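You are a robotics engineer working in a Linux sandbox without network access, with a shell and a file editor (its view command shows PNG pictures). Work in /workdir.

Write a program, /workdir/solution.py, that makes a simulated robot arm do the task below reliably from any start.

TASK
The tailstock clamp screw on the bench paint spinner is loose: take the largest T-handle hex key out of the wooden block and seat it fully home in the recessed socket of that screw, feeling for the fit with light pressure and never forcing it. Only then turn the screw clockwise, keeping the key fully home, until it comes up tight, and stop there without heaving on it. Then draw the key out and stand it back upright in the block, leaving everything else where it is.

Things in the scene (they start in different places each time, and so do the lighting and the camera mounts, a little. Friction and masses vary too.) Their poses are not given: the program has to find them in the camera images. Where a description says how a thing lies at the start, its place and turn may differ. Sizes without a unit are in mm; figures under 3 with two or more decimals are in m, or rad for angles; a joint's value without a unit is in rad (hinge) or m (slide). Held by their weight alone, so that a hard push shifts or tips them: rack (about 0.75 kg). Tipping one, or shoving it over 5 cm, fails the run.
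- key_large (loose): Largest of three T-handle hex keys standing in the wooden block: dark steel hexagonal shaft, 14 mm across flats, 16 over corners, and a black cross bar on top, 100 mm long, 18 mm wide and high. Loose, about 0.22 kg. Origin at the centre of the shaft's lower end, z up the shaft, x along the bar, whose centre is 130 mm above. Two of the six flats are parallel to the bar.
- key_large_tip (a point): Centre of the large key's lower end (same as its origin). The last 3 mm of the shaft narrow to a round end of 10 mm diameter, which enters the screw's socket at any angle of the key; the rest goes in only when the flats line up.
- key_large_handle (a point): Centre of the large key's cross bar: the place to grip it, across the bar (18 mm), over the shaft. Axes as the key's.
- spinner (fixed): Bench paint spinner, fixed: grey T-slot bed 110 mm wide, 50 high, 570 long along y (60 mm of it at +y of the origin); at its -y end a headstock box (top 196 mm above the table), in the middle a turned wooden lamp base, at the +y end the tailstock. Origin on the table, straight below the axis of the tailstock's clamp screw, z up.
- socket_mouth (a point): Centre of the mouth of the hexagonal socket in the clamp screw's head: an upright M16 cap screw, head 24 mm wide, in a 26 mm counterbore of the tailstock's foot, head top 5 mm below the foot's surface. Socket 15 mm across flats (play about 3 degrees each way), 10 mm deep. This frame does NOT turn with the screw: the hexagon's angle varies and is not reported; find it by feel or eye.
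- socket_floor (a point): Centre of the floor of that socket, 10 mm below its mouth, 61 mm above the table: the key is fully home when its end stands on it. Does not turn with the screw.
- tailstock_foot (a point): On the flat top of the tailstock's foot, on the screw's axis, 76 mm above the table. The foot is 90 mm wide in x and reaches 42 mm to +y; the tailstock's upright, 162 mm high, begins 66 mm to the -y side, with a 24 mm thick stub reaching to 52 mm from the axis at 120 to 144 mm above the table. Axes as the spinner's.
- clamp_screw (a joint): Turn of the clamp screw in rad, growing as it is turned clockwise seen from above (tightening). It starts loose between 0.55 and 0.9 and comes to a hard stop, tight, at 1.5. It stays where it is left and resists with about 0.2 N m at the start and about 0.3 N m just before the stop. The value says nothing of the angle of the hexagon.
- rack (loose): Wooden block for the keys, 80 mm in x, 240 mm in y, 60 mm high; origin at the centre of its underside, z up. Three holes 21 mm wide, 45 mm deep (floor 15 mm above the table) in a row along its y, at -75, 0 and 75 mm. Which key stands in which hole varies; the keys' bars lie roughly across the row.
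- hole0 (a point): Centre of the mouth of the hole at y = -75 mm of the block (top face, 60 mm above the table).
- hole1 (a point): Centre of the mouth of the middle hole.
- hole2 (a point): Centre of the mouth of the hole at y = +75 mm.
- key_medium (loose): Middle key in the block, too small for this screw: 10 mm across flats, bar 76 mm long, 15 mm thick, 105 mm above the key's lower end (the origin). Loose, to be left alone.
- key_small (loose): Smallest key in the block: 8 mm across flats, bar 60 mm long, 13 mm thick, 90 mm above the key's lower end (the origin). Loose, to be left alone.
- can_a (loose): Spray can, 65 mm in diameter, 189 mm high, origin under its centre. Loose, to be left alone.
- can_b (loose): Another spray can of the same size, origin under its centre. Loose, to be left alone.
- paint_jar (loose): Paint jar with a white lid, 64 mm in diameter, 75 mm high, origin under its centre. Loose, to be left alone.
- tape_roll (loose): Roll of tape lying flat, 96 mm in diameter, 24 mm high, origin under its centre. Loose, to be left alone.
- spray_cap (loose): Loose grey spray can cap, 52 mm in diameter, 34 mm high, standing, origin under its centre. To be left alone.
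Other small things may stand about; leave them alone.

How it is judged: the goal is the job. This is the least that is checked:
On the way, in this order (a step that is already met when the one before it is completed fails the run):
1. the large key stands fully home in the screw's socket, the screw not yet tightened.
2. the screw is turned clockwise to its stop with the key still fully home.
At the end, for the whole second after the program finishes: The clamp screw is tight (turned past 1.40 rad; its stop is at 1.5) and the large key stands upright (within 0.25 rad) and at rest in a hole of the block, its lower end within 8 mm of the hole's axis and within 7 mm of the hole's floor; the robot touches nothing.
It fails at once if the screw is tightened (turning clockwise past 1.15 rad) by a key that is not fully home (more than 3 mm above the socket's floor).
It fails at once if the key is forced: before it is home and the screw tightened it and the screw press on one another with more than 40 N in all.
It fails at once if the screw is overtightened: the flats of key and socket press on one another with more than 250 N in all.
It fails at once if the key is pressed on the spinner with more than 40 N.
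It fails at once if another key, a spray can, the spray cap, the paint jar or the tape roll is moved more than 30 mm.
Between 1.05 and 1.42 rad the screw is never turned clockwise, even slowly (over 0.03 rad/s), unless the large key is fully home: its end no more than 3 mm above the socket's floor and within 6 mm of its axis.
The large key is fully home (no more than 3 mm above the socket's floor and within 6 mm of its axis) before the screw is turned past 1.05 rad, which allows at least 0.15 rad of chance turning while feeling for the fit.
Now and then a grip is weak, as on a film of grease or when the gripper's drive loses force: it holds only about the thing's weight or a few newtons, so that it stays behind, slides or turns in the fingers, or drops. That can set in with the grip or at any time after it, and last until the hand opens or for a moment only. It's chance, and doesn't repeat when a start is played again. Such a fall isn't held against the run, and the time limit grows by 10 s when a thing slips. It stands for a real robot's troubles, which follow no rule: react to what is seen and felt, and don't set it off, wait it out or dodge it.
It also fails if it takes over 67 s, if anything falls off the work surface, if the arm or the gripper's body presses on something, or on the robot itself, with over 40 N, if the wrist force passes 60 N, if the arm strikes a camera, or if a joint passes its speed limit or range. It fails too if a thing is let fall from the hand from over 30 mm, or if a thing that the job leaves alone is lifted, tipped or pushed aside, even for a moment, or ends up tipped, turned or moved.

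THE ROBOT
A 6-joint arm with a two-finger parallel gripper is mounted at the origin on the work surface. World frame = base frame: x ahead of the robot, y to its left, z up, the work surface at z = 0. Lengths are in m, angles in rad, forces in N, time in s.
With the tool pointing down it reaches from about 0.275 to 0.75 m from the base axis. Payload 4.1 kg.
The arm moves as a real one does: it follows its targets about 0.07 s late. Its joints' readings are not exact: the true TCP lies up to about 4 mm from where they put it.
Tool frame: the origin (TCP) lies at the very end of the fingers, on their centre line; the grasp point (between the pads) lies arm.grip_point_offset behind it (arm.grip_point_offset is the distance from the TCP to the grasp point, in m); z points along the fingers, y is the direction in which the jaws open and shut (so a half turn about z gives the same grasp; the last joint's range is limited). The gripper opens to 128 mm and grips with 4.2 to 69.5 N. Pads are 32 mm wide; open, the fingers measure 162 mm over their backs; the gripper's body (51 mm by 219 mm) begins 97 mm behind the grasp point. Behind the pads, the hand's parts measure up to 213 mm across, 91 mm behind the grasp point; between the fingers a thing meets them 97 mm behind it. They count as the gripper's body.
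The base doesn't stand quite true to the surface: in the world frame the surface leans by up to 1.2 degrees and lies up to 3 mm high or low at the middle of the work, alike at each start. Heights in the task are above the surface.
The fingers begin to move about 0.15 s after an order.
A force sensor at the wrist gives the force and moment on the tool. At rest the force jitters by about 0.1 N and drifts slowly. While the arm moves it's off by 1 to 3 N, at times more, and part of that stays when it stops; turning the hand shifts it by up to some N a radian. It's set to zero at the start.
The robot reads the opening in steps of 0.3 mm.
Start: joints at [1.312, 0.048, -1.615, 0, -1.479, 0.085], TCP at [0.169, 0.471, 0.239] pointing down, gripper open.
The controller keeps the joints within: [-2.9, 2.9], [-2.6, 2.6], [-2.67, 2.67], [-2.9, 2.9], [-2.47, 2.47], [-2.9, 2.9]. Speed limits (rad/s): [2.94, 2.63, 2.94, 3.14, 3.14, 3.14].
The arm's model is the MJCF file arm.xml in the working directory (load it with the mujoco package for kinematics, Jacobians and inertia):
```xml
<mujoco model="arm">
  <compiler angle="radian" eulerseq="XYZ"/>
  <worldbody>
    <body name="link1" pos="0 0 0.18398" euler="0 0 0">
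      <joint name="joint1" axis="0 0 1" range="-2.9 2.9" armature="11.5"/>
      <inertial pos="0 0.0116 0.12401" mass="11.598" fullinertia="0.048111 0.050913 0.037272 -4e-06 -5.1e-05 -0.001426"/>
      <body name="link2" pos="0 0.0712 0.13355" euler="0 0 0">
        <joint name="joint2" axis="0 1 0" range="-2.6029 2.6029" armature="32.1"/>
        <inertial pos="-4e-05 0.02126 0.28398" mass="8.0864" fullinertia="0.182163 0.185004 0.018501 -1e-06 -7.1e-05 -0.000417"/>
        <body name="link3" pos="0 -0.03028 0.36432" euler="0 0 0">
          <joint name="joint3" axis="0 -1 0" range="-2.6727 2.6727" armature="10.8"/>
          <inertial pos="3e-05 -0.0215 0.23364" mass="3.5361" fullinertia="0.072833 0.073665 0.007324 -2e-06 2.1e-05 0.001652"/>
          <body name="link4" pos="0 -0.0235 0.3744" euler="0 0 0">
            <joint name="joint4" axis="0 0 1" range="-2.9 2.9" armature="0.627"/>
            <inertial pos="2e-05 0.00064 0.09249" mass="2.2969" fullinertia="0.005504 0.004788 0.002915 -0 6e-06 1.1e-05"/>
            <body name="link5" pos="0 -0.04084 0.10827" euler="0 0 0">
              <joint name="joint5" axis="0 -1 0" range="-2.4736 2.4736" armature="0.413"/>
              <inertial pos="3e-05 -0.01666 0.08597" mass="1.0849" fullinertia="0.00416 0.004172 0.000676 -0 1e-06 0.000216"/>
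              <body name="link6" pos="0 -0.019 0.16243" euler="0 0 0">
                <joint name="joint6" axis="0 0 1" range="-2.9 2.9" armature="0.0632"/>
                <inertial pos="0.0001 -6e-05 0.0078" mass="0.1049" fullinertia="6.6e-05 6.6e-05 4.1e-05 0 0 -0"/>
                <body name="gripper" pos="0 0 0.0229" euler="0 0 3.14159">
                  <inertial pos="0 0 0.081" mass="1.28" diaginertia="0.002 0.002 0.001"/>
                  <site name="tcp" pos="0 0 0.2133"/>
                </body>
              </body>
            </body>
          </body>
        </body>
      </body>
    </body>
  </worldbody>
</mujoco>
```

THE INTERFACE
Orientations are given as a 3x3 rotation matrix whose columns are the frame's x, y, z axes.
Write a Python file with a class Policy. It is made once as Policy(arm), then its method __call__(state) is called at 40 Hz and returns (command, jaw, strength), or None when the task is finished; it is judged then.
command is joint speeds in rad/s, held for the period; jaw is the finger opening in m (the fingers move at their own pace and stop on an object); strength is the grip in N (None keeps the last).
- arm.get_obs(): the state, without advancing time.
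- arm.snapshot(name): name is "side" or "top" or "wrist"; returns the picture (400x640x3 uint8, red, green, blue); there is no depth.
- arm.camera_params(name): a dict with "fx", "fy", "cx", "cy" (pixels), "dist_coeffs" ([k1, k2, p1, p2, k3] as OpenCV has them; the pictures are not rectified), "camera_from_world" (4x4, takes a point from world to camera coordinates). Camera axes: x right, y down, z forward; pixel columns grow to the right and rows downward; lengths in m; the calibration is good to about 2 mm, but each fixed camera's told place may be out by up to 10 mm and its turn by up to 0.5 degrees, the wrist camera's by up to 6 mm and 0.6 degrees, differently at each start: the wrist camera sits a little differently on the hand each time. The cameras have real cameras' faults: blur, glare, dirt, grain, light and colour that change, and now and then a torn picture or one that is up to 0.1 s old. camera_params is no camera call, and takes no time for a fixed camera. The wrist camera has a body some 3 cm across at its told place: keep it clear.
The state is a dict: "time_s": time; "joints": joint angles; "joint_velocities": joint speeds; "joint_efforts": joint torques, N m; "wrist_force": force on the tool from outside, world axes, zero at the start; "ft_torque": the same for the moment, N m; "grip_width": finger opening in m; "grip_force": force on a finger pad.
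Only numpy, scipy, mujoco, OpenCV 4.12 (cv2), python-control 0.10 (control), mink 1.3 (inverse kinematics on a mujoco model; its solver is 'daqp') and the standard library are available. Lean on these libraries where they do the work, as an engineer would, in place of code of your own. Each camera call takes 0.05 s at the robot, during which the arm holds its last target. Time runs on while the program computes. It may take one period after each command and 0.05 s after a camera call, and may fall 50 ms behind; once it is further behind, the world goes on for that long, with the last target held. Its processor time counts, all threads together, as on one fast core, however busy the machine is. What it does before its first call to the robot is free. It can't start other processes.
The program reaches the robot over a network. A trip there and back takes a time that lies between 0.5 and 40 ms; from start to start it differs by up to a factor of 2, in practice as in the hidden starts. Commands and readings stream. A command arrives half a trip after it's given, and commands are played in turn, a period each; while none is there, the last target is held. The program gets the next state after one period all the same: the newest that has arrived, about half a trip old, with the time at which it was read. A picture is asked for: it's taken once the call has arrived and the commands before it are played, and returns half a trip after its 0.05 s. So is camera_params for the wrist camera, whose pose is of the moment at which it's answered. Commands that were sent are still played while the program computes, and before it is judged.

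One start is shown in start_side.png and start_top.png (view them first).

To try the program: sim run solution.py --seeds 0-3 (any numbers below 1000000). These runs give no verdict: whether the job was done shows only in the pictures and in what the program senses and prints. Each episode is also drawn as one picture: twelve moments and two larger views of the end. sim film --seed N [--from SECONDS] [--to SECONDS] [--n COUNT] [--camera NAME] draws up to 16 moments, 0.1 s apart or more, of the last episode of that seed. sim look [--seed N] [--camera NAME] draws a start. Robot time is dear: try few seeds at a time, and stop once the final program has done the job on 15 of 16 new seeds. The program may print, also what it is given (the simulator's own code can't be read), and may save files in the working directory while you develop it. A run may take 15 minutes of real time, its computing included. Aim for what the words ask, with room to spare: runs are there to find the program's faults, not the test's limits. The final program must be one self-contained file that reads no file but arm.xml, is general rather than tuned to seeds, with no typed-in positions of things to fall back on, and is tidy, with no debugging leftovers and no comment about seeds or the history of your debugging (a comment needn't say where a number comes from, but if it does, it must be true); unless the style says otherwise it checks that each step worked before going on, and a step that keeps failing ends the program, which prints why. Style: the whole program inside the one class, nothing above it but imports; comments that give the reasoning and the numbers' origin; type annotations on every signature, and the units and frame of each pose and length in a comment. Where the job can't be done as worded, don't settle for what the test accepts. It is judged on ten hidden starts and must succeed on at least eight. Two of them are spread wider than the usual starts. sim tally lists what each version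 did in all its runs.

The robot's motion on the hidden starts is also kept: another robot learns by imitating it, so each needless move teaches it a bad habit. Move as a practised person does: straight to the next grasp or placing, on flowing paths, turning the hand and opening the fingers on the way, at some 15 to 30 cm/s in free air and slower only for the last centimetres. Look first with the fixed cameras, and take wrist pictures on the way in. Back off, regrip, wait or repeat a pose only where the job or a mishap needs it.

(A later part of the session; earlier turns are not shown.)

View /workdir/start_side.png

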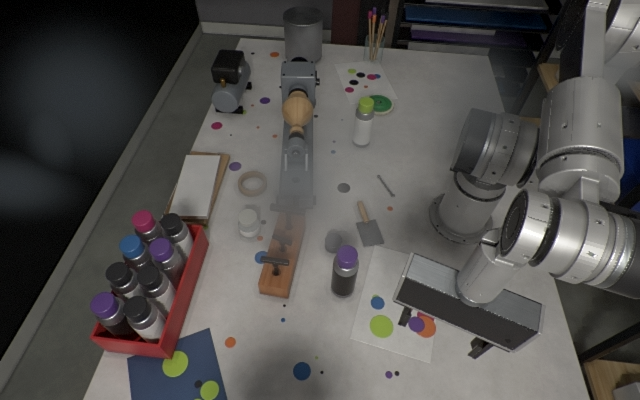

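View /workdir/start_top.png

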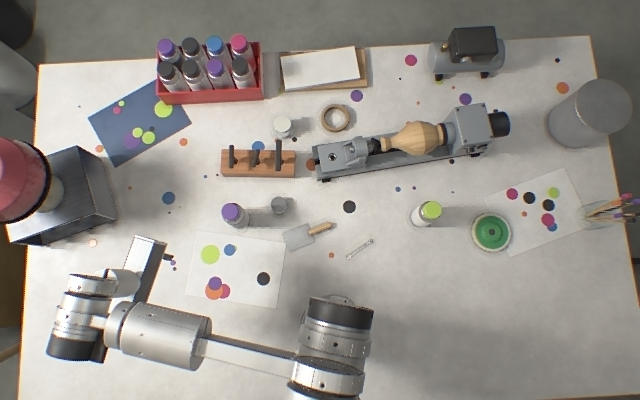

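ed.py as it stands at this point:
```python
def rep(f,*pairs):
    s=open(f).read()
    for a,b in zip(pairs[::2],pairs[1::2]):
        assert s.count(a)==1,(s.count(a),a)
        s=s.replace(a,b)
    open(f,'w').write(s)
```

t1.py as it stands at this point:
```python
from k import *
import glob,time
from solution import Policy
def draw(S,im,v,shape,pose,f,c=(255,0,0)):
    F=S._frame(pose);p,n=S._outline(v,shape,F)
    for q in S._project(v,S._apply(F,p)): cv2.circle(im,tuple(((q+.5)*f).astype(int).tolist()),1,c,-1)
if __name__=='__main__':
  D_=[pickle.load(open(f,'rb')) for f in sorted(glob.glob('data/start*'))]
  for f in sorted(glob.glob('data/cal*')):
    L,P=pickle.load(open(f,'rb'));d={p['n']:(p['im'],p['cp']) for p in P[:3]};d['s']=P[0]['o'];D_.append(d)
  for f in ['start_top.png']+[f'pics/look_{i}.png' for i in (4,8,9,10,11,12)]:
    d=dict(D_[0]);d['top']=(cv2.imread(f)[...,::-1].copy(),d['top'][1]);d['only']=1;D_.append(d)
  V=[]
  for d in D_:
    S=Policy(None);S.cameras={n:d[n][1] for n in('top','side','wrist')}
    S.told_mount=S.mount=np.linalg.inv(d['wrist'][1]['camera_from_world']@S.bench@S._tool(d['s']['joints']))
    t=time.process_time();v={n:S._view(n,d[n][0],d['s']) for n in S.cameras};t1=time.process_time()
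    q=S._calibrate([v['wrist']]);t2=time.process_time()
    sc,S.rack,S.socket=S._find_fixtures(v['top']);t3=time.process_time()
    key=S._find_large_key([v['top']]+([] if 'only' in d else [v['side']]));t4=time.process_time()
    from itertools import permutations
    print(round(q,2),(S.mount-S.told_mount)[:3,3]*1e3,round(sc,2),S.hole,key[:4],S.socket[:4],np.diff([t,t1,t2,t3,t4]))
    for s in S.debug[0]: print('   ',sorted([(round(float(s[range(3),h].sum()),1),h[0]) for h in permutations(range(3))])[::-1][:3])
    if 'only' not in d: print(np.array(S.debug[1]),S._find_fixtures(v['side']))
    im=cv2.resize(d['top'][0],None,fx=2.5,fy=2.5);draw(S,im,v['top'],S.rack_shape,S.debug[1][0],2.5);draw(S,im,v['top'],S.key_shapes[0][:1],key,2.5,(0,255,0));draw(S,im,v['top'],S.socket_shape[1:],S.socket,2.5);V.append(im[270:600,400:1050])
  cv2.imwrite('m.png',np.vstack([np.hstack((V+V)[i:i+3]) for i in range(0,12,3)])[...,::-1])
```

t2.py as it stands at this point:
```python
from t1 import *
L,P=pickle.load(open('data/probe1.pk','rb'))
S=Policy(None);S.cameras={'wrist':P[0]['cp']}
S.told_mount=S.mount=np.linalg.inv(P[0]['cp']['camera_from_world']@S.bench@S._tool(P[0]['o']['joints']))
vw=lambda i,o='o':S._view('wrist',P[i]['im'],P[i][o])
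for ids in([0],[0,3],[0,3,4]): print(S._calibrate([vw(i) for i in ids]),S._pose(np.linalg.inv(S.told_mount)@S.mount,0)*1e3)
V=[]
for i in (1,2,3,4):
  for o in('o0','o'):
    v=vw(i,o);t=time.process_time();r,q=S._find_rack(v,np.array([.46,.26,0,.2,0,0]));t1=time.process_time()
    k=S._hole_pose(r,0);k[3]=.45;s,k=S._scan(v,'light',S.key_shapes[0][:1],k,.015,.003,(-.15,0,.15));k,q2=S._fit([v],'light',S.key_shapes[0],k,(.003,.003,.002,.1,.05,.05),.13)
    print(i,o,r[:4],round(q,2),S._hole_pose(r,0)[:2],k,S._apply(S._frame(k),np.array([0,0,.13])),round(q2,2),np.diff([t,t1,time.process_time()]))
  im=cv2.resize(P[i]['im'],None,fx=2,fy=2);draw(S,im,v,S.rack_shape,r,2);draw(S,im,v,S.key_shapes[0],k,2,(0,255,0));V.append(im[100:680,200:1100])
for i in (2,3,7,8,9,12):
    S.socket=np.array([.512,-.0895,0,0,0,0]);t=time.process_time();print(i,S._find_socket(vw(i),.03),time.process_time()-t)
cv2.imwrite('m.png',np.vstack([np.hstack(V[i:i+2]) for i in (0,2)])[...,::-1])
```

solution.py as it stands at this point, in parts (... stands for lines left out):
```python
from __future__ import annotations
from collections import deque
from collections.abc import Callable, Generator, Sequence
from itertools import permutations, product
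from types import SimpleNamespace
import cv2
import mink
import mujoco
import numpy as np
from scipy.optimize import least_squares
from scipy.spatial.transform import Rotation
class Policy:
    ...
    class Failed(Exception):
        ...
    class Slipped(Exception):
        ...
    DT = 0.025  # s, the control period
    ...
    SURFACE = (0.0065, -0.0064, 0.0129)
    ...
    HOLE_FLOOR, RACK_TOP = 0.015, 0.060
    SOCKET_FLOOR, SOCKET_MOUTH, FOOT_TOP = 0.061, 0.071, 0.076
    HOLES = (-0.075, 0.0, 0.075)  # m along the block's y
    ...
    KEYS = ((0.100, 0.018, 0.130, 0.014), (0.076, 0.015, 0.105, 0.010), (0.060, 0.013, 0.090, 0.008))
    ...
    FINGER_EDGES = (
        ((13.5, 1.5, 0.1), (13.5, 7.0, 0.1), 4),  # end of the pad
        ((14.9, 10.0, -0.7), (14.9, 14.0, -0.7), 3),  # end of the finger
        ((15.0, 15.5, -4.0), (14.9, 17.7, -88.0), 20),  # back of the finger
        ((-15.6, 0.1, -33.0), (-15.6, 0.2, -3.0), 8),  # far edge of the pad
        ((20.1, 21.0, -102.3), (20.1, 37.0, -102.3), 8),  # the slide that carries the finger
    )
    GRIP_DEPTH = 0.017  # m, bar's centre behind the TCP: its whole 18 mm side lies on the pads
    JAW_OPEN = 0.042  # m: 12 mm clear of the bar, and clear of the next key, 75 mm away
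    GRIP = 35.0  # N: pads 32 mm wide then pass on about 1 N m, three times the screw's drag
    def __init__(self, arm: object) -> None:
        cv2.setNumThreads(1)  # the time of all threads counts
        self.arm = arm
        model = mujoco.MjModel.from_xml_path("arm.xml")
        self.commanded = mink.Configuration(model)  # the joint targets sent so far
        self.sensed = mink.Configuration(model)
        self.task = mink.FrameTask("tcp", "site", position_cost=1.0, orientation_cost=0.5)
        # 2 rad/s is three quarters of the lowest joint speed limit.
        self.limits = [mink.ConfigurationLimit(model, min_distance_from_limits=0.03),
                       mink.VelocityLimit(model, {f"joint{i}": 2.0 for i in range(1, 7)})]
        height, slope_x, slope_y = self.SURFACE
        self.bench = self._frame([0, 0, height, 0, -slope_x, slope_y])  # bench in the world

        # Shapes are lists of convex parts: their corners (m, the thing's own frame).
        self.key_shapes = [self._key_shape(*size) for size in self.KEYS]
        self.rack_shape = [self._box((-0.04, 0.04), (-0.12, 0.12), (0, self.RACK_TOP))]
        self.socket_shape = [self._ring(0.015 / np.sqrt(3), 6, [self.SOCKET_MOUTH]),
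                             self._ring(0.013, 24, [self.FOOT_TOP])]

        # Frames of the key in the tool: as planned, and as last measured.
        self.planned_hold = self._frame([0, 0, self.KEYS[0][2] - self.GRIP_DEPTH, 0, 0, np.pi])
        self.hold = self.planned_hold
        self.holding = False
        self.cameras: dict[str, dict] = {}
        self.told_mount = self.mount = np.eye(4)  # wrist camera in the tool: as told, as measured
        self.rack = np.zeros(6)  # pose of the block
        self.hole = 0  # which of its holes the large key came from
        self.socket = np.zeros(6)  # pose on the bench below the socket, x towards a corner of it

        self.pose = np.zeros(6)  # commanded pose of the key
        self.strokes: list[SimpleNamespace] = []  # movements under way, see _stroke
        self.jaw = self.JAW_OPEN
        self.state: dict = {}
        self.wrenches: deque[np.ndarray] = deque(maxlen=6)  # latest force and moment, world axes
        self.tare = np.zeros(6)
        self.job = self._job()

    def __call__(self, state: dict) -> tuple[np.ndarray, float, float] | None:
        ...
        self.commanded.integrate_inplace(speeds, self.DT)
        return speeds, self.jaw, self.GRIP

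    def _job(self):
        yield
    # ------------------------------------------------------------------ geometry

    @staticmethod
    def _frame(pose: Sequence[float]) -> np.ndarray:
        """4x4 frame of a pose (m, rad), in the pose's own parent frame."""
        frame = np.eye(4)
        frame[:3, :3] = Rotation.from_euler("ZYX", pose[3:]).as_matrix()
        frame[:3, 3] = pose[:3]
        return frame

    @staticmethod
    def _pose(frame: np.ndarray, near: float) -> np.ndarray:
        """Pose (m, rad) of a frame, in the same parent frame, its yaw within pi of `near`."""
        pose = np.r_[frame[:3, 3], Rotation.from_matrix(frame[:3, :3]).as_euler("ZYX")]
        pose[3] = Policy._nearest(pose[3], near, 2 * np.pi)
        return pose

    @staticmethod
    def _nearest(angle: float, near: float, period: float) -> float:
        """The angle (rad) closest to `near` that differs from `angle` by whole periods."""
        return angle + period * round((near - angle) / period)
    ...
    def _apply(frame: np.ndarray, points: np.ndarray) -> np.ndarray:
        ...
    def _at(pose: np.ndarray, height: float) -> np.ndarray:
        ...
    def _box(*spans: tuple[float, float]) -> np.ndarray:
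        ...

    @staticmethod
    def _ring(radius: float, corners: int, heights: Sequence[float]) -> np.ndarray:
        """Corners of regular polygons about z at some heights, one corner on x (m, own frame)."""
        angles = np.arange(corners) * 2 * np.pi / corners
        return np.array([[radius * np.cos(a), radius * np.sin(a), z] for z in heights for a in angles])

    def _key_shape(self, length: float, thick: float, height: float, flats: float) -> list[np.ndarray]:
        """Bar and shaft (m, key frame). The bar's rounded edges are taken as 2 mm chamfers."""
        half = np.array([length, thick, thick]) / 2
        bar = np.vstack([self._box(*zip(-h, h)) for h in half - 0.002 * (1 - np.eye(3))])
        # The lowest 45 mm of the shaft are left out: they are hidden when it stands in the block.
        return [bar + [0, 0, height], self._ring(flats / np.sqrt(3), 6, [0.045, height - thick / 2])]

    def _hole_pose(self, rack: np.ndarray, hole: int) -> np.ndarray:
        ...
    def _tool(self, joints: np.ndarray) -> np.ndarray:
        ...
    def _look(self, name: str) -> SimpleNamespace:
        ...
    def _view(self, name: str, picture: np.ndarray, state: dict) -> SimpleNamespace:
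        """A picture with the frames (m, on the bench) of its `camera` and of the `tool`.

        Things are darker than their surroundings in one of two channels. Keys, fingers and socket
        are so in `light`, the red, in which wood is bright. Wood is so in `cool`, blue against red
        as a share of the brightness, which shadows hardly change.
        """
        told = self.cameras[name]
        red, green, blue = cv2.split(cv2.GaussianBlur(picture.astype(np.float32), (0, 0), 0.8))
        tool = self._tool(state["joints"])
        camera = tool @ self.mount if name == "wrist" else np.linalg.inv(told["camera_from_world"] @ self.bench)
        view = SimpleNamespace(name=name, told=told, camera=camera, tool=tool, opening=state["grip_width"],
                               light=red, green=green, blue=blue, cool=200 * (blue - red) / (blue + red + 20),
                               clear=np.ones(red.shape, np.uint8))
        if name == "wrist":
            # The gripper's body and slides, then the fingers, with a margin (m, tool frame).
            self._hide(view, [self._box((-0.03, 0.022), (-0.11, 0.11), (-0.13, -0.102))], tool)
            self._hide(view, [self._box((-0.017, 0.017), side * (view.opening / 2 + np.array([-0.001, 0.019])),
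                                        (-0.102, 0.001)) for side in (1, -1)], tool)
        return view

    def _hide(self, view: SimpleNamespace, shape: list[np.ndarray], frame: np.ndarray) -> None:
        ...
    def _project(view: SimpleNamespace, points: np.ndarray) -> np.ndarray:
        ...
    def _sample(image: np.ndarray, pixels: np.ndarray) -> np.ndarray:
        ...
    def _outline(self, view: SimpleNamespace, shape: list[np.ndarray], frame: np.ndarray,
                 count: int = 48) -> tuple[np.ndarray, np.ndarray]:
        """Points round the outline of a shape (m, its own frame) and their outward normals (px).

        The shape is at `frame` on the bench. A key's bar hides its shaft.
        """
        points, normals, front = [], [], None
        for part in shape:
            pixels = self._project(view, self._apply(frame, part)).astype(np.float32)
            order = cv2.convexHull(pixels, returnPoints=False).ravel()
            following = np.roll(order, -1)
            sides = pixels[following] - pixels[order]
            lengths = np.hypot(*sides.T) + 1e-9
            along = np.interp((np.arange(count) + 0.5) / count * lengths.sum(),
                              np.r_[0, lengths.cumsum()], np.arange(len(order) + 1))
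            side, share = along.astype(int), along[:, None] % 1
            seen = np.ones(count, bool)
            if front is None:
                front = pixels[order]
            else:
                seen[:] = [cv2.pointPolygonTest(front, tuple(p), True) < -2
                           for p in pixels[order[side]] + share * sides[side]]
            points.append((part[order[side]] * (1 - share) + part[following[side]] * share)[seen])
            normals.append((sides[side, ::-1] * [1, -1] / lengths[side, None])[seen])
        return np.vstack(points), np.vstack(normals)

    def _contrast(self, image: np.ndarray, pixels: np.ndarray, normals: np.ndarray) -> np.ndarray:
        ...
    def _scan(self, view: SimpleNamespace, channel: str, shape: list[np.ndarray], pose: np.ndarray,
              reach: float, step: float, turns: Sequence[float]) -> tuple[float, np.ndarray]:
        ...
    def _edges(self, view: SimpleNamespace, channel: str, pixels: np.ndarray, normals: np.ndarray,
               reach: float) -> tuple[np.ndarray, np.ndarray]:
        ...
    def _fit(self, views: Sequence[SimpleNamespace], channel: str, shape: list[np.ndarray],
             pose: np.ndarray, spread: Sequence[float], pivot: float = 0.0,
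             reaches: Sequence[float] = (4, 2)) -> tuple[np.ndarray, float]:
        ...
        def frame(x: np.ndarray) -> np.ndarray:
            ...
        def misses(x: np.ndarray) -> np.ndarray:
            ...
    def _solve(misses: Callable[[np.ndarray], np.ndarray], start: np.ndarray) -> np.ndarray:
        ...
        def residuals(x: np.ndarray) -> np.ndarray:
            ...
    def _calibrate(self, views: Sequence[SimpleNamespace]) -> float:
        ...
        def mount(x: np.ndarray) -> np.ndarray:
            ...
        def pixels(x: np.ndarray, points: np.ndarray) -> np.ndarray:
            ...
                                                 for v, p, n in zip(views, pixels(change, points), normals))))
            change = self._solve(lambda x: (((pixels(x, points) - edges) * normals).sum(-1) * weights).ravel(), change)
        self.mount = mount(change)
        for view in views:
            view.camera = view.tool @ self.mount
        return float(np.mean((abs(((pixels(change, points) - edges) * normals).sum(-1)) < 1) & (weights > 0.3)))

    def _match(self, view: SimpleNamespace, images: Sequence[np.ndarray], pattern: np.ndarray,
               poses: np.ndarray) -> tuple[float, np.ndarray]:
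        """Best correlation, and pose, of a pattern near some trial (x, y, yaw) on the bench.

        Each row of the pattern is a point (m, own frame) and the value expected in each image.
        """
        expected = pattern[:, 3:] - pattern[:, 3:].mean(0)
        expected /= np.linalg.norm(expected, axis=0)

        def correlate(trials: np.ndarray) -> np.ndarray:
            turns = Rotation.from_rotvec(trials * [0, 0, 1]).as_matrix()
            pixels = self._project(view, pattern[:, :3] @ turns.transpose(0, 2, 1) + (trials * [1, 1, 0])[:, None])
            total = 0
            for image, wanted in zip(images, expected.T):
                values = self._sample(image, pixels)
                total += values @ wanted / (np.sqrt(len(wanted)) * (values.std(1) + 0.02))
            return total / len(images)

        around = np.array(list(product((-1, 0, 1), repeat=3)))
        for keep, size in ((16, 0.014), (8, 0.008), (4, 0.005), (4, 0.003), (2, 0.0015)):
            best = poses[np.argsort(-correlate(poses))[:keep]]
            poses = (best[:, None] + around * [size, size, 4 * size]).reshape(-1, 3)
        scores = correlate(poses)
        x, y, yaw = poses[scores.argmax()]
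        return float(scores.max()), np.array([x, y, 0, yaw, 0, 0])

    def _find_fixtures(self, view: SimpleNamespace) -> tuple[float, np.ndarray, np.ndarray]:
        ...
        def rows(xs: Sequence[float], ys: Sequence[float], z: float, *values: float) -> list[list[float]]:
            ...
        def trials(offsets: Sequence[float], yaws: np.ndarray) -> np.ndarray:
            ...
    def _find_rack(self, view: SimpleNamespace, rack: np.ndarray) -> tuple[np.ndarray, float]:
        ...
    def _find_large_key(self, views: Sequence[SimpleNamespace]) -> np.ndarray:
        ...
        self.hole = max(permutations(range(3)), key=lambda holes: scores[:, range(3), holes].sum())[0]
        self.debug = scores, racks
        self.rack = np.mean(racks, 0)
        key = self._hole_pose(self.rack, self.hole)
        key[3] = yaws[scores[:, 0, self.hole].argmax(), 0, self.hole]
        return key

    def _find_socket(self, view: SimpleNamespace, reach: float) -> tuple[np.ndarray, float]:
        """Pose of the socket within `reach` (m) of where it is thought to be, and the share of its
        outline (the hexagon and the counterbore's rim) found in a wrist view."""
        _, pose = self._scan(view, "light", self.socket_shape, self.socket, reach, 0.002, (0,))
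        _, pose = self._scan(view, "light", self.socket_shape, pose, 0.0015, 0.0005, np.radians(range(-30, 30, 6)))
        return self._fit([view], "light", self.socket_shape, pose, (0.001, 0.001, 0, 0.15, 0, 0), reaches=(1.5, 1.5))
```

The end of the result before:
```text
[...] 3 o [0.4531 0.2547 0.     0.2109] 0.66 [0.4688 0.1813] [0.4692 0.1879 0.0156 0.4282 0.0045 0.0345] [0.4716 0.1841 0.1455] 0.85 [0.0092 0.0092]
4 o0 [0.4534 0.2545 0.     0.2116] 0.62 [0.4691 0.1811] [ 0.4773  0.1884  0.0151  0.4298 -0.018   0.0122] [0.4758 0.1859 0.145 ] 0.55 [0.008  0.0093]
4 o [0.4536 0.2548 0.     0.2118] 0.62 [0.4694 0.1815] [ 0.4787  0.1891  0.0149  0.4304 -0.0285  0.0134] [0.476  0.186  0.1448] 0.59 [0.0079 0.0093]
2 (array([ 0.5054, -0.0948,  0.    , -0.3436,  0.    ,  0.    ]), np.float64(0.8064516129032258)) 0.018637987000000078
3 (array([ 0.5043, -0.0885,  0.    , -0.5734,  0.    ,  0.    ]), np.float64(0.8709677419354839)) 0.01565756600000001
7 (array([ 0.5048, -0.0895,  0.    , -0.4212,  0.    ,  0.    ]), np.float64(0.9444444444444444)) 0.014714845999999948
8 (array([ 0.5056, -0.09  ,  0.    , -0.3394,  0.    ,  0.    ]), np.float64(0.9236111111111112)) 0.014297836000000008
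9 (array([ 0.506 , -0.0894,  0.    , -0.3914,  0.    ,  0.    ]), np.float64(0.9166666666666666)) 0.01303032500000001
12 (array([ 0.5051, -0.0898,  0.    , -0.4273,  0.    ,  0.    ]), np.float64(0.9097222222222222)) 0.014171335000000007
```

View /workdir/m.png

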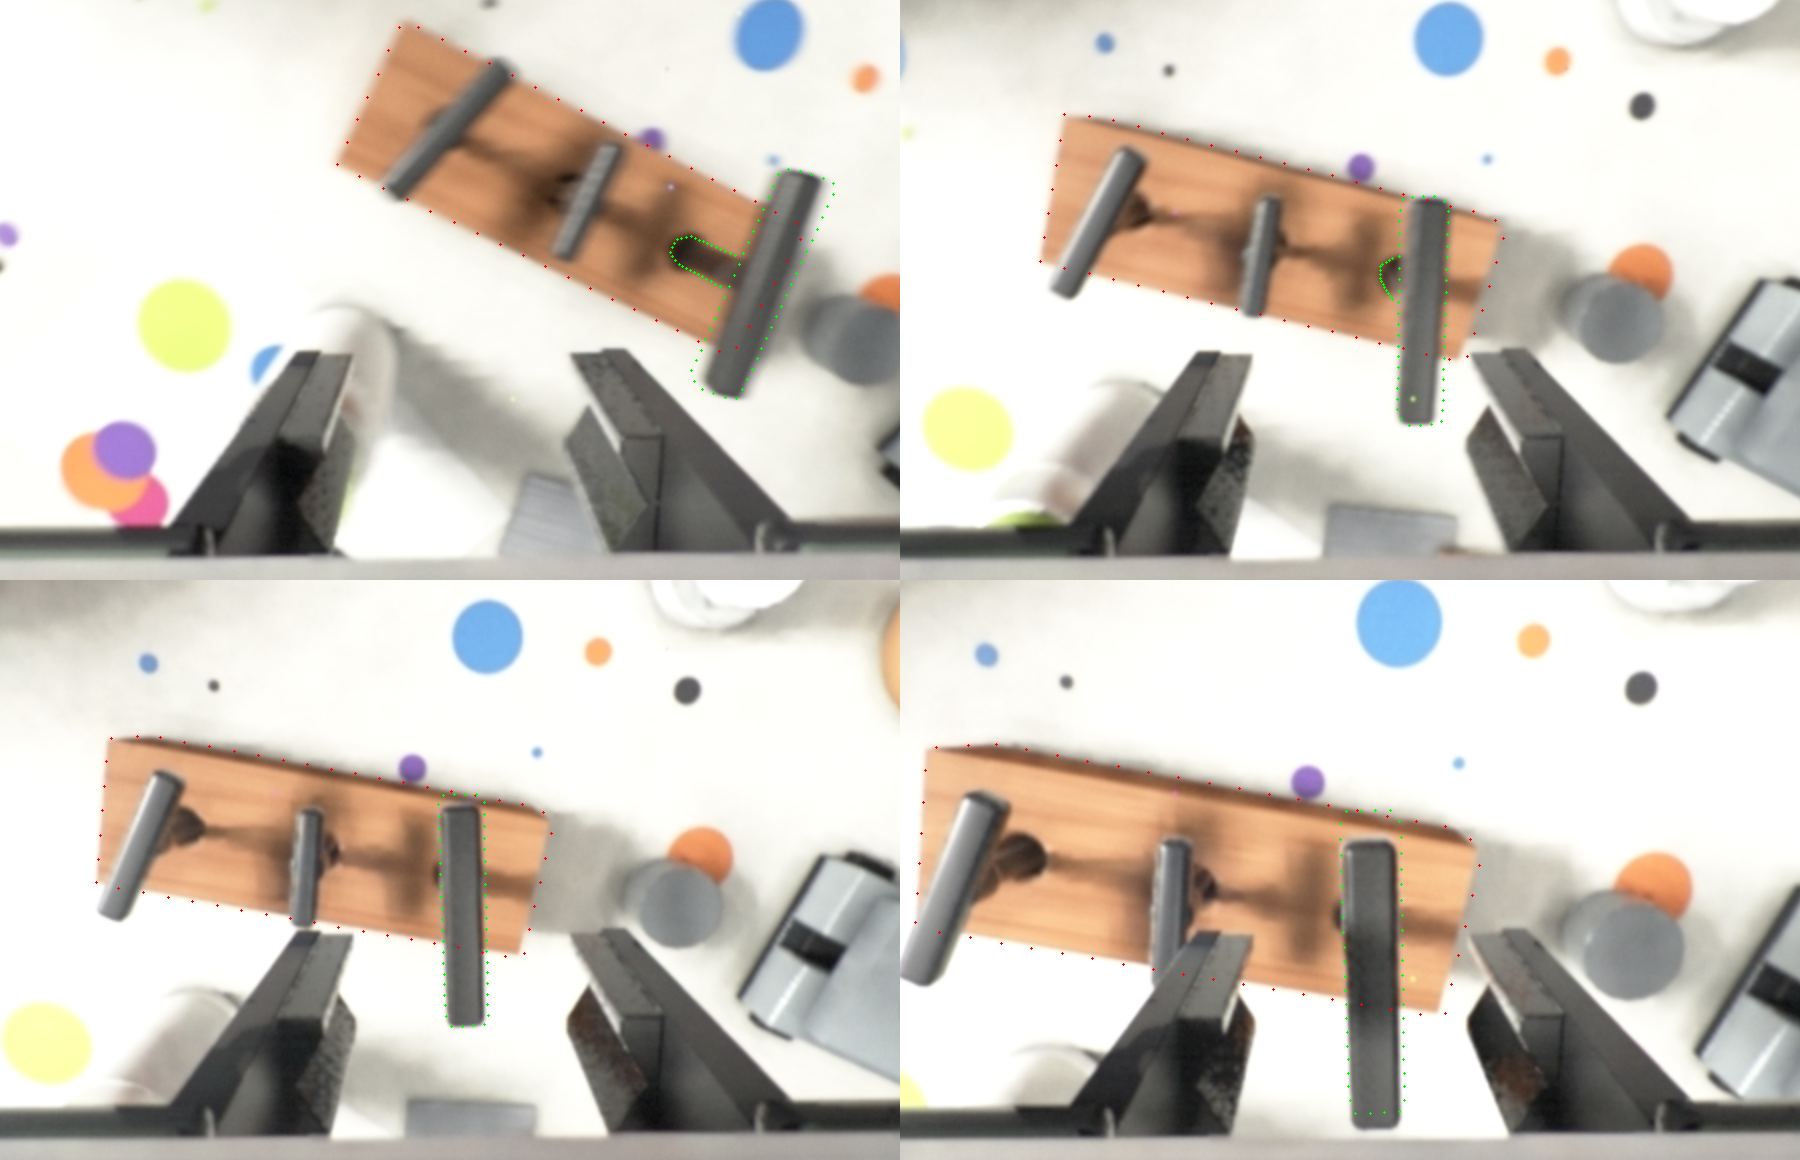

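```bash
cd /workdir; python - <<'E'
from ed import rep
rep('p_geo.py','''The bar's rounded edges are taken as 2 mm chamfers."""
        half = np.array([length, thick, thick]) / 2
        bar = np.vstack([self._box(*zip(-h, h)) for h in half - 0.002 * (1 - np.eye(3))])''','''The bar's edges are rounded, as the pictures show."""
        radius = self.RR * thick
        core = np.array([length, thick, thick]) / 2 - radius
        octant = np.array(list(product((0, 1), repeat=3))[1:])
        bar = np.vstack([self._box(*zip(-h, h)) for h in core + radius * octant / np.sqrt(octant.sum(1))[:, None]])''')
rep('p_head.py','    DT = ','    RR = 0.25\n    DT = ')
s=open('p_img.py').read()
a=s.index("    def _match(");b=s.index("    def _find_socket")
s=s[:a]+'''    def _match(self, view: SimpleNamespace, pattern: np.ndarray, trials: np.ndarray) -> tuple[float, np.ndarray]:
        """Best correlation of a pattern, and its pose, near some trial (x, y, yaw) on the bench."""
        def correlate(places: np.ndarray) -> np.ndarray:
            turns = Rotation.from_rotvec(places * [0, 0, 1]).as_matrix()
            pixels = self._project(view, pattern[:, :3] @ turns.transpose(0, 2, 1) + (places * [1, 1, 0])[:, None])
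            clear = self._sample(view.clear, pixels).astype(np.float32) + 1e-6
            total = 0
            for image, expected in zip((view.wood, view.grey), pattern[:, 3:].T):
                a, b = (clear * (v - (clear * v).sum(1, keepdims=True) / clear.sum(1, keepdims=True))
                        for v in (self._sample(image, pixels), expected))
                total += (a * b).sum(1) / (np.sqrt((a * a).sum(1) * (b * b).sum(1)) + 0.005 * len(pattern))
            return total / (pattern.shape[1] - 3) * np.sqrt(clear.mean(1))

        around = np.array(list(product((-1, 0, 1), repeat=3)))
        for keep, size in ((16, 0.014), (8, 0.008), (4, 0.005), (4, 0.003), (2, 0.0015)):
            best = trials[np.argsort(-correlate(trials))[:keep]]
            trials = (best[:, None] + around * [size, size, 4 * size]).reshape(-1, 3)
        scores = correlate(trials)
        x, y, yaw = trials[scores.argmax()]
        return float(scores.max()), np.array([x, y, 0, yaw, 0, 0])

    def _find_fixtures(self, view: SimpleNamespace) -> tuple[tuple[float, np.ndarray], ...]:
        """Correlation and pose of the block, and of the spinner, in a fixed view.

        Both show wood (the spinner its lamp base), so they are sought at the wooden patches.
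        """
        # Map of the bench within the arm's reach: 10 mm cells, 90 mm up, between the two woods.
        cells = np.stack(np.meshgrid(np.arange(0.2, 0.8, 0.01), np.arange(-0.75, 0.75, 0.01), [0.09]), -1)[:, :, 0]
        patches = cv2.GaussianBlur(self._sample(view.wood, self._project(view, cells)), (0, 0), 3.5)
        peaks = patches == cv2.dilate(patches, np.ones((7, 7)))
        centres = cells[peaks][np.argsort(-patches[peaks])[:6], :2]

        def trials(offsets: Sequence[float], yaws: np.ndarray) -> np.ndarray:
            return np.array([[x - d * np.sin(a), y + d * np.cos(a), a] for (x, y), d, a in product(centres, offsets, yaws)])

        # The lamp base is widest 270 mm from the screw.
        return (self._match(view, self.rack_pattern, trials((-0.05, 0, 0.05), np.arange(-1.5, 1.6, 0.15))),
                self._match(view, self.spinner_pattern, trials((0.25, 0.28, 0.31), np.arange(-np.pi, np.pi, 0.07))))

    def _find_rack(self, view: SimpleNamespace) -> tuple[float, np.ndarray]:
        """Correlation and pose of the block, near where it is thought to be."""
        # Two cameras may disagree by 40 mm: each is out by up to 10 mm and 0.5 degrees.
        trials = self.rack[[0, 1, 3]] + np.array(list(product((-0.025, 0, 0.025), (-0.025, 0, 0.025), (0,))))
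        score, rack = self._match(view, self.rack_pattern, trials)
        if view.name == "wrist":
            rack, _ = self._fit([view], "blue", self.rack_shape, rack, (0.003, 0.003, 0.002, 0.03, 0, 0), reaches=(5, 2))
        return score, self._at(rack, 0)

    def _find_large_key(self, views: Sequence[SimpleNamespace], racks: Sequence[np.ndarray]) -> np.ndarray:
        """Settles which hole has the large key, from views and the block's pose in each of them.

        Every key is tried in every hole, and the arrangement that fits best as a whole is taken.
        Returns the key's rough pose.
        """
        scores, yaws = np.zeros((2, len(views), 3, 3))
        for v, key, hole in product(range(len(views)), range(3), range(3)):
            scores[v, key, hole], pose = self._scan(views[v], "light", self.key_shapes[key][:1],
                                                    self._hole_pose(racks[v], hole), 0.015, 0.0025,
                                                    np.linspace(-0.75, 0.75, 13))
            yaws[v, key, hole] = pose[3]
        self.hole = max(permutations(range(3)), key=lambda holes: scores[:, range(3), holes].sum())[0]
        self.debug = scores, racks
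        key = self._hole_pose(self.rack, self.hole)
        key[3] = yaws[scores[:, 0, self.hole].argmax(), 0, self.hole]
        return key

'''+s[b:]
open('p_img.py','w').write(s)
rep('p_img.py',"""            along = np.interp((np.arange(count) + 0.5) / count * lengths.sum(),
                              np.r_[0, lengths.cumsum()], np.arange(len(order) + 1))""","""            # Spaced as if the outline were as wide as long, so that a bar's ends count too.
            spans = np.sqrt((sides @ np.linalg.inv(np.cov(pixels[order].T) + np.eye(2)) * sides).sum(1)) + 1e-9
            along = np.interp((np.arange(count) + 0.5) / count * spans.sum(),
                              np.r_[0, spans.cumsum()], np.arange(len(order) + 1))""",
"""        view = SimpleNamespace(name""","""        # The brightest large thing in sight is the bench, which gives the white balance.
        r, g, b = (c / max(np.percentile(c[:320:8, ::8], 75), 1) for c in (red, green, blue))
        # Wood has more red than green and more green than blue; red and yellow paint have only one.
        wood = np.clip(8 * np.minimum(r - g, 1.5 * (g - b)) / (r + 0.1), 0, 1)
        view = SimpleNamespace(name""","cool=200 * (blue - red) / (blue + red + 20)","wood=wood, grey=np.minimum(g, 1)")
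rep('p_head.py',"""        # Frames of the key in""","""        # Patterns are rows of a point (own frame), how wooden it looks and, for the spinner, how
        # light (0 to 1). Sizes that the task does not give were measured in the top picture.
        rows = self._pattern_rows
        self.rack_pattern = np.array(
            rows((-36, -22, 22, 36), range(-114, 115, 19), 60, 1)  # top face
            + rows((-60, -49, 49, 60), range(-114, 115, 19), 40, 0)  # bench around it
            + rows(range(-36, 37, 12), (-143, -131, 131, 143), 40, 0))
        self.spinner_pattern = np.array(
            rows((-8, 8), range(-330, -159, 17), 132, 1, 0.7)  # lamp base
            + rows((-40, -25, 25, 40), (-290, -270, -250), 132, 1, 0.7)
            + rows((-40, 40), (-160, -175), 110, 0, 0.4)  # beside its neck
            + rows((-36, -22, 22, 36), (-20, 0, 20, 36, 52), 76, 0, 0.5)  # foot
            + rows((-5, 0, 5), (-4, 4), 74, 0, 0.1)  # socket
            + rows((-3, 3), (50, 55), 50, 0, 0.1)  # T-slot
            + rows((-10, 0, 10), (-133, -141), 132, 0, 0.1)  # tailstock's cone
            + rows((-40, 0, 40), (-400, -430, -460), 196, 0, 0.5)  # headstock
            + rows((-25, 0, 25), (-515, -540), 150, 0, 0.1)  # motor
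            + rows((-85, 85), range(-340, 61, 40), 25, 0, 0.9)  # bench around it
            + rows((-72, 72), (-40, -15, 10), 25, 0, 0.9)
            + rows(range(-45, 46, 15), (72,), 25, 0, 0.9))

        # Frames of the key in""")
rep('p_geo.py',"    def _key_shape",'''    @staticmethod
    def _pattern_rows(xs: Sequence[float], ys: Sequence[float], z: float, *values: float) -> list[list[float]]:
        """Rows (point in m, values) for a grid of points given in mm, in a thing's own frame."""
        return [[x / 1000, y / 1000, z / 1000, *values] for x in xs for y in ys]

    def _key_shape''')
rep('t1.py',"sc,S.rack,S.socket=S._find_fixtures(v['top'])","(sc,S.rack),(sc2,S.socket)=S._find_fixtures(v['top'])","key=S._find_large_key([v['top']]+([] if 'only' in d else [v['side']]))","vs=[v['top']]+([] if 'only' in d else [v['side']]);key=S._find_large_key(vs,[S._find_rack(x)[1] for x in vs])","round(sc,2),","round(sc,2),round(sc2,2),")
rep('t2.py',"r,q=S._find_rack(v,np.array([.46,.26,0,.2,0,0]))","S.rack=np.array([.46,.26,0,.2,0,0]);q,r=S._find_rack(v)","for o in('o0','o')","for o in('o0',)","S.key_shapes[0],k,(.003,.003,.002,.1,.05,.05)","S.key_shapes[0][:1],k,(.003,.003,.002,.1,.02,0)","S=Policy(None)","import sys;Policy.RR=float(sys.argv[1]);S=Policy(None)")
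E
cat p_head.py p_job.py p_geo.py p_img.py > solution.py; export OMP_NUM_THREADS=1; python t1.py; for r in .2 .35 .28; do python t2.py $r | grep o0; done
```

View /workdir/m.png

```text
0.8 [ 1.7495 -2.4185  3.7517] 0.72 0.9 0 [0.4765 0.1828 0.015  0.48  ] [ 0.5126 -0.0885  0.     -0.0356] [0.0154 0.0434 0.0454 0.1081]
    [(18.0, 0), (15.9, 2), (15.9, 0)]
    [(20.6, 0), (19.0, 0), (16.4, 1)]
[[0.4625 0.2565 0.     0.192  0.     0.    ]
 [0.4515 0.269  0.     0.23   0.     0.    ]] ((0.8554899063573305, array([0.4517, 0.2683, 0.    , 0.23  , 0.    , 0.    ])), (0.8407147835382219, array([ 0.5039, -0.086 ,  0.    , -0.0416,  0.    ,  0.    ])))
0.81 [0.7274 3.921  2.7549] 0.92 0.82 1 [ 0.378  0.374  0.015 -0.34 ] [0.5318 0.0182 0.     0.2944] [0.0124 0.0343 0.0405 0.1028]
    [(20.8, 1), (19.9, 1), (18.4, 0)]
    [(25.9, 1), (21.7, 1), (20.2, 0)]
[[ 0.378  0.374  0.    -0.112  0.     0.   ]
 [ 0.386  0.363  0.    -0.09   0.     0.   ]] ((0.8979199486415068, array([ 0.387 ,  0.3761,  0.    , -0.1   ,  0.    ,  0.    ])), (0.7775353458184615, array([0.5428, 0.0122, 0.    , 0.3084, 0.    , 0.    ])))
0.85 [-3.4473 -0.36   -3.1904] 0.91 0.9 0 [0.5197 0.3011 0.015  0.214 ] [ 0.5082 -0.1575  0.     -0.0216] [0.0105 0.0388 0.0417 0.1089]
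    [(18.9, 0), (18.3, 0), (15.8, 2)]
    [(17.1, 0), (14.6, 0), (13.4, 2)]
[[ 0.5225  0.376   0.     -0.036   0.      0.    ]
 [ 0.5225  0.3825  0.     -0.052   0.      0.    ]] ((0.796139065466826, array([ 0.525 ,  0.3825,  0.    , -0.03  ,  0.    ,  0.    ])), (0.8247389824908791, array([ 0.5074, -0.1645,  0.    , -0.0096,  0.    ,  0.    ])))
0.87 [ 2.9572 -0.9243  1.2832] 0.88 0.9 1 [0.62  0.252 0.015 0.329] [ 0.5191 -0.0929  0.     -0.0036] [0.0129 0.036  0.0493 0.1178]
    [(22.4, 1), (19.5, 1), (17.9, 0)]
    [(21.1, 1), (19.8, 1), (16.5, 2)]
[[ 0.62    0.252   0.     -0.046   0.      0.    ]
 [ 0.6215  0.263   0.     -0.062   0.      0.    ]] ((0.7761825490177161, array([ 0.622 ,  0.2775,  0.    , -0.05  ,  0.    ,  0.    ])), (0.871836053532285, array([ 0.5231, -0.0881,  0.    , -0.0216,  0.    ,  0.    ])))
0.8 [ 1.7495 -2.4185  3.7517] 0.92 0.84 0 [ 0.5227  0.1351  0.015  -0.038 ] [ 0.5293 -0.0307  0.      0.1684] [0.0162 0.0519 0.0441 0.0591]
    [(23.6, 0), (22.2, 0), (20.5, 1)]
0.8 [ 1.7495 -2.4185  3.7517] 0.85 0.91 0 [ 0.4496  0.2394  0.015  -0.221 ] [ 0.4986 -0.2191  0.      0.1164] [0.0107 0.0486 0.043  0.0587]
    [(16.0, 0), (15.1, 0), (15.0, 2)]
0.8 [ 1.7495 -2.4185  3.7517] 0.82 0.85 1 [ 0.5505  0.378   0.015  -0.07  ] [ 0.6436 -0.0774  0.      0.0464] [0.0133 0.0408 0.04   0.0541]
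    [(20.5, 1), (20.0, 1), (18.3, 2)]
0.8 [ 1.7495 -2.4185  3.7517] 0.91 0.88 0 [ 0.5248  0.2753  0.015  -0.582 ] [ 0.4436 -0.07    0.      0.0544] [0.0213 0.0544 0.0483 0.056 ]
    [(21.0, 0), (20.7, 0), (18.7, 1)]
0.8 [ 1.7495 -2.4185  3.7517] 0.93 0.91 2 [0.5241 0.2554 0.015  0.115 ] [ 0.5791 -0.142   0.     -0.0736] [0.0113 0.0482 0.0471 0.0575]
    [(19.5, 2), (18.5, 2), (17.5, 0)]
0.8 [ 1.7495 -2.4185  3.7517] 0.89 0.92 0 [ 0.5286  0.2309  0.015  -0.359 ] [ 0.5186 -0.1571  0.      0.1724] [0.013  0.0498 0.0463 0.0564]
    [(15.9, 0), (15.4, 0), (13.8, 1)]
0.8 [ 1.7495 -2.4185  3.7517] 0.86 0.84 0 [ 0.5376  0.2243  0.015  -0.431 ] [ 0.4698 -0.1093  0.      0.2324] [0.0097 0.0513 0.0513 0.0565]
    [(22.3, 0), (20.6, 0), (20.0, 2)]
1 o0 [0.4548 0.2504 0.     0.1997] 0.91 [0.4697 0.1769] [ 0.4705  0.1808  0.0091  0.4582 -0.0113  0.    ] [0.4691 0.1801 0.1391] 0.67 [0.0122 0.0084]
2 o0 [0.4543 0.2541 0.     0.2077] 0.87 [0.4698 0.1807] [ 0.4697  0.1827  0.0091  0.441  -0.0141  0.    ] [0.468  0.1819 0.1391] 0.67 [0.0134 0.0083]
3 o0 [0.4523 0.2569 0.     0.2141] 0.87 [0.4682 0.1836] [ 0.4702  0.1834  0.0056  0.4344 -0.0334  0.    ] [0.4662 0.1816 0.1355] 0.96 [0.0132 0.0083]
4 o0 [0.4525 0.2568 0.     0.2136] 0.81 [0.4684 0.1835] [0.475  0.1858 0.0115 0.4491 0.0003 0.    ] [0.475  0.1858 0.1415] 0.47 [0.0141 0.0123]
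1 o0 [0.4548 0.2504 0.     0.1997] 0.91 [0.4697 0.1769] [ 0.4694  0.1822  0.0121  0.4191 -0.0085 -0.    ] [0.4684 0.1817 0.1421] 0.74 [0.0137 0.0081]
2 o0 [0.4543 0.2541 0.     0.2077] 0.87 [0.4698 0.1807] [0.4683 0.1826 0.0134 0.411  0.0011 0.    ] [0.4684 0.1827 0.1434] 0.76 [0.0145 0.0092]
3 o0 [0.4523 0.2569 0.     0.2141] 0.87 [0.4682 0.1836] [ 0.4682  0.1828  0.0109  0.4317 -0.0059 -0.    ] [0.4675 0.1824 0.1409] 0.96 [0.0129 0.0085]
4 o0 [0.4525 0.2568 0.     0.2136] 0.81 [0.4684 0.1835] [0.4671 0.1826 0.0117 0.4245 0.0014 0.    ] [0.4673 0.1827 0.1417] 0.69 [0.0132 0.0075]
1 o0 [0.4548 0.2504 0.     0.1997] 0.91 [0.4697 0.1769] [ 0.4702  0.1817  0.0106  0.4369 -0.0122  0.    ] [0.4688 0.181  0.1406] 0.64 [0.0149 0.0096]
2 o0 [0.4543 0.2541 0.     0.2077] 0.87 [0.4698 0.1807] [ 0.4691  0.183   0.0112  0.4043 -0.0088  0.    ] [0.468  0.1825 0.1412] 0.72 [0.0145 0.0131]
3 o0 [0.4523 0.2569 0.     0.2141] 0.87 [0.4682 0.1836] [ 0.4694  0.1833  0.0084  0.4287 -0.0216  0.    ] [0.4669 0.1821 0.1384] 0.97 [0.0152 0.0092]
4 o0 [0.4525 0.2568 0.     0.2136] 0.81 [0.4684 0.1835] [0.4663 0.1822 0.0111 0.4193 0.0041 0.    ] [0.4668 0.1824 0.1411] 0.77 [0.0141 0.0096]
```

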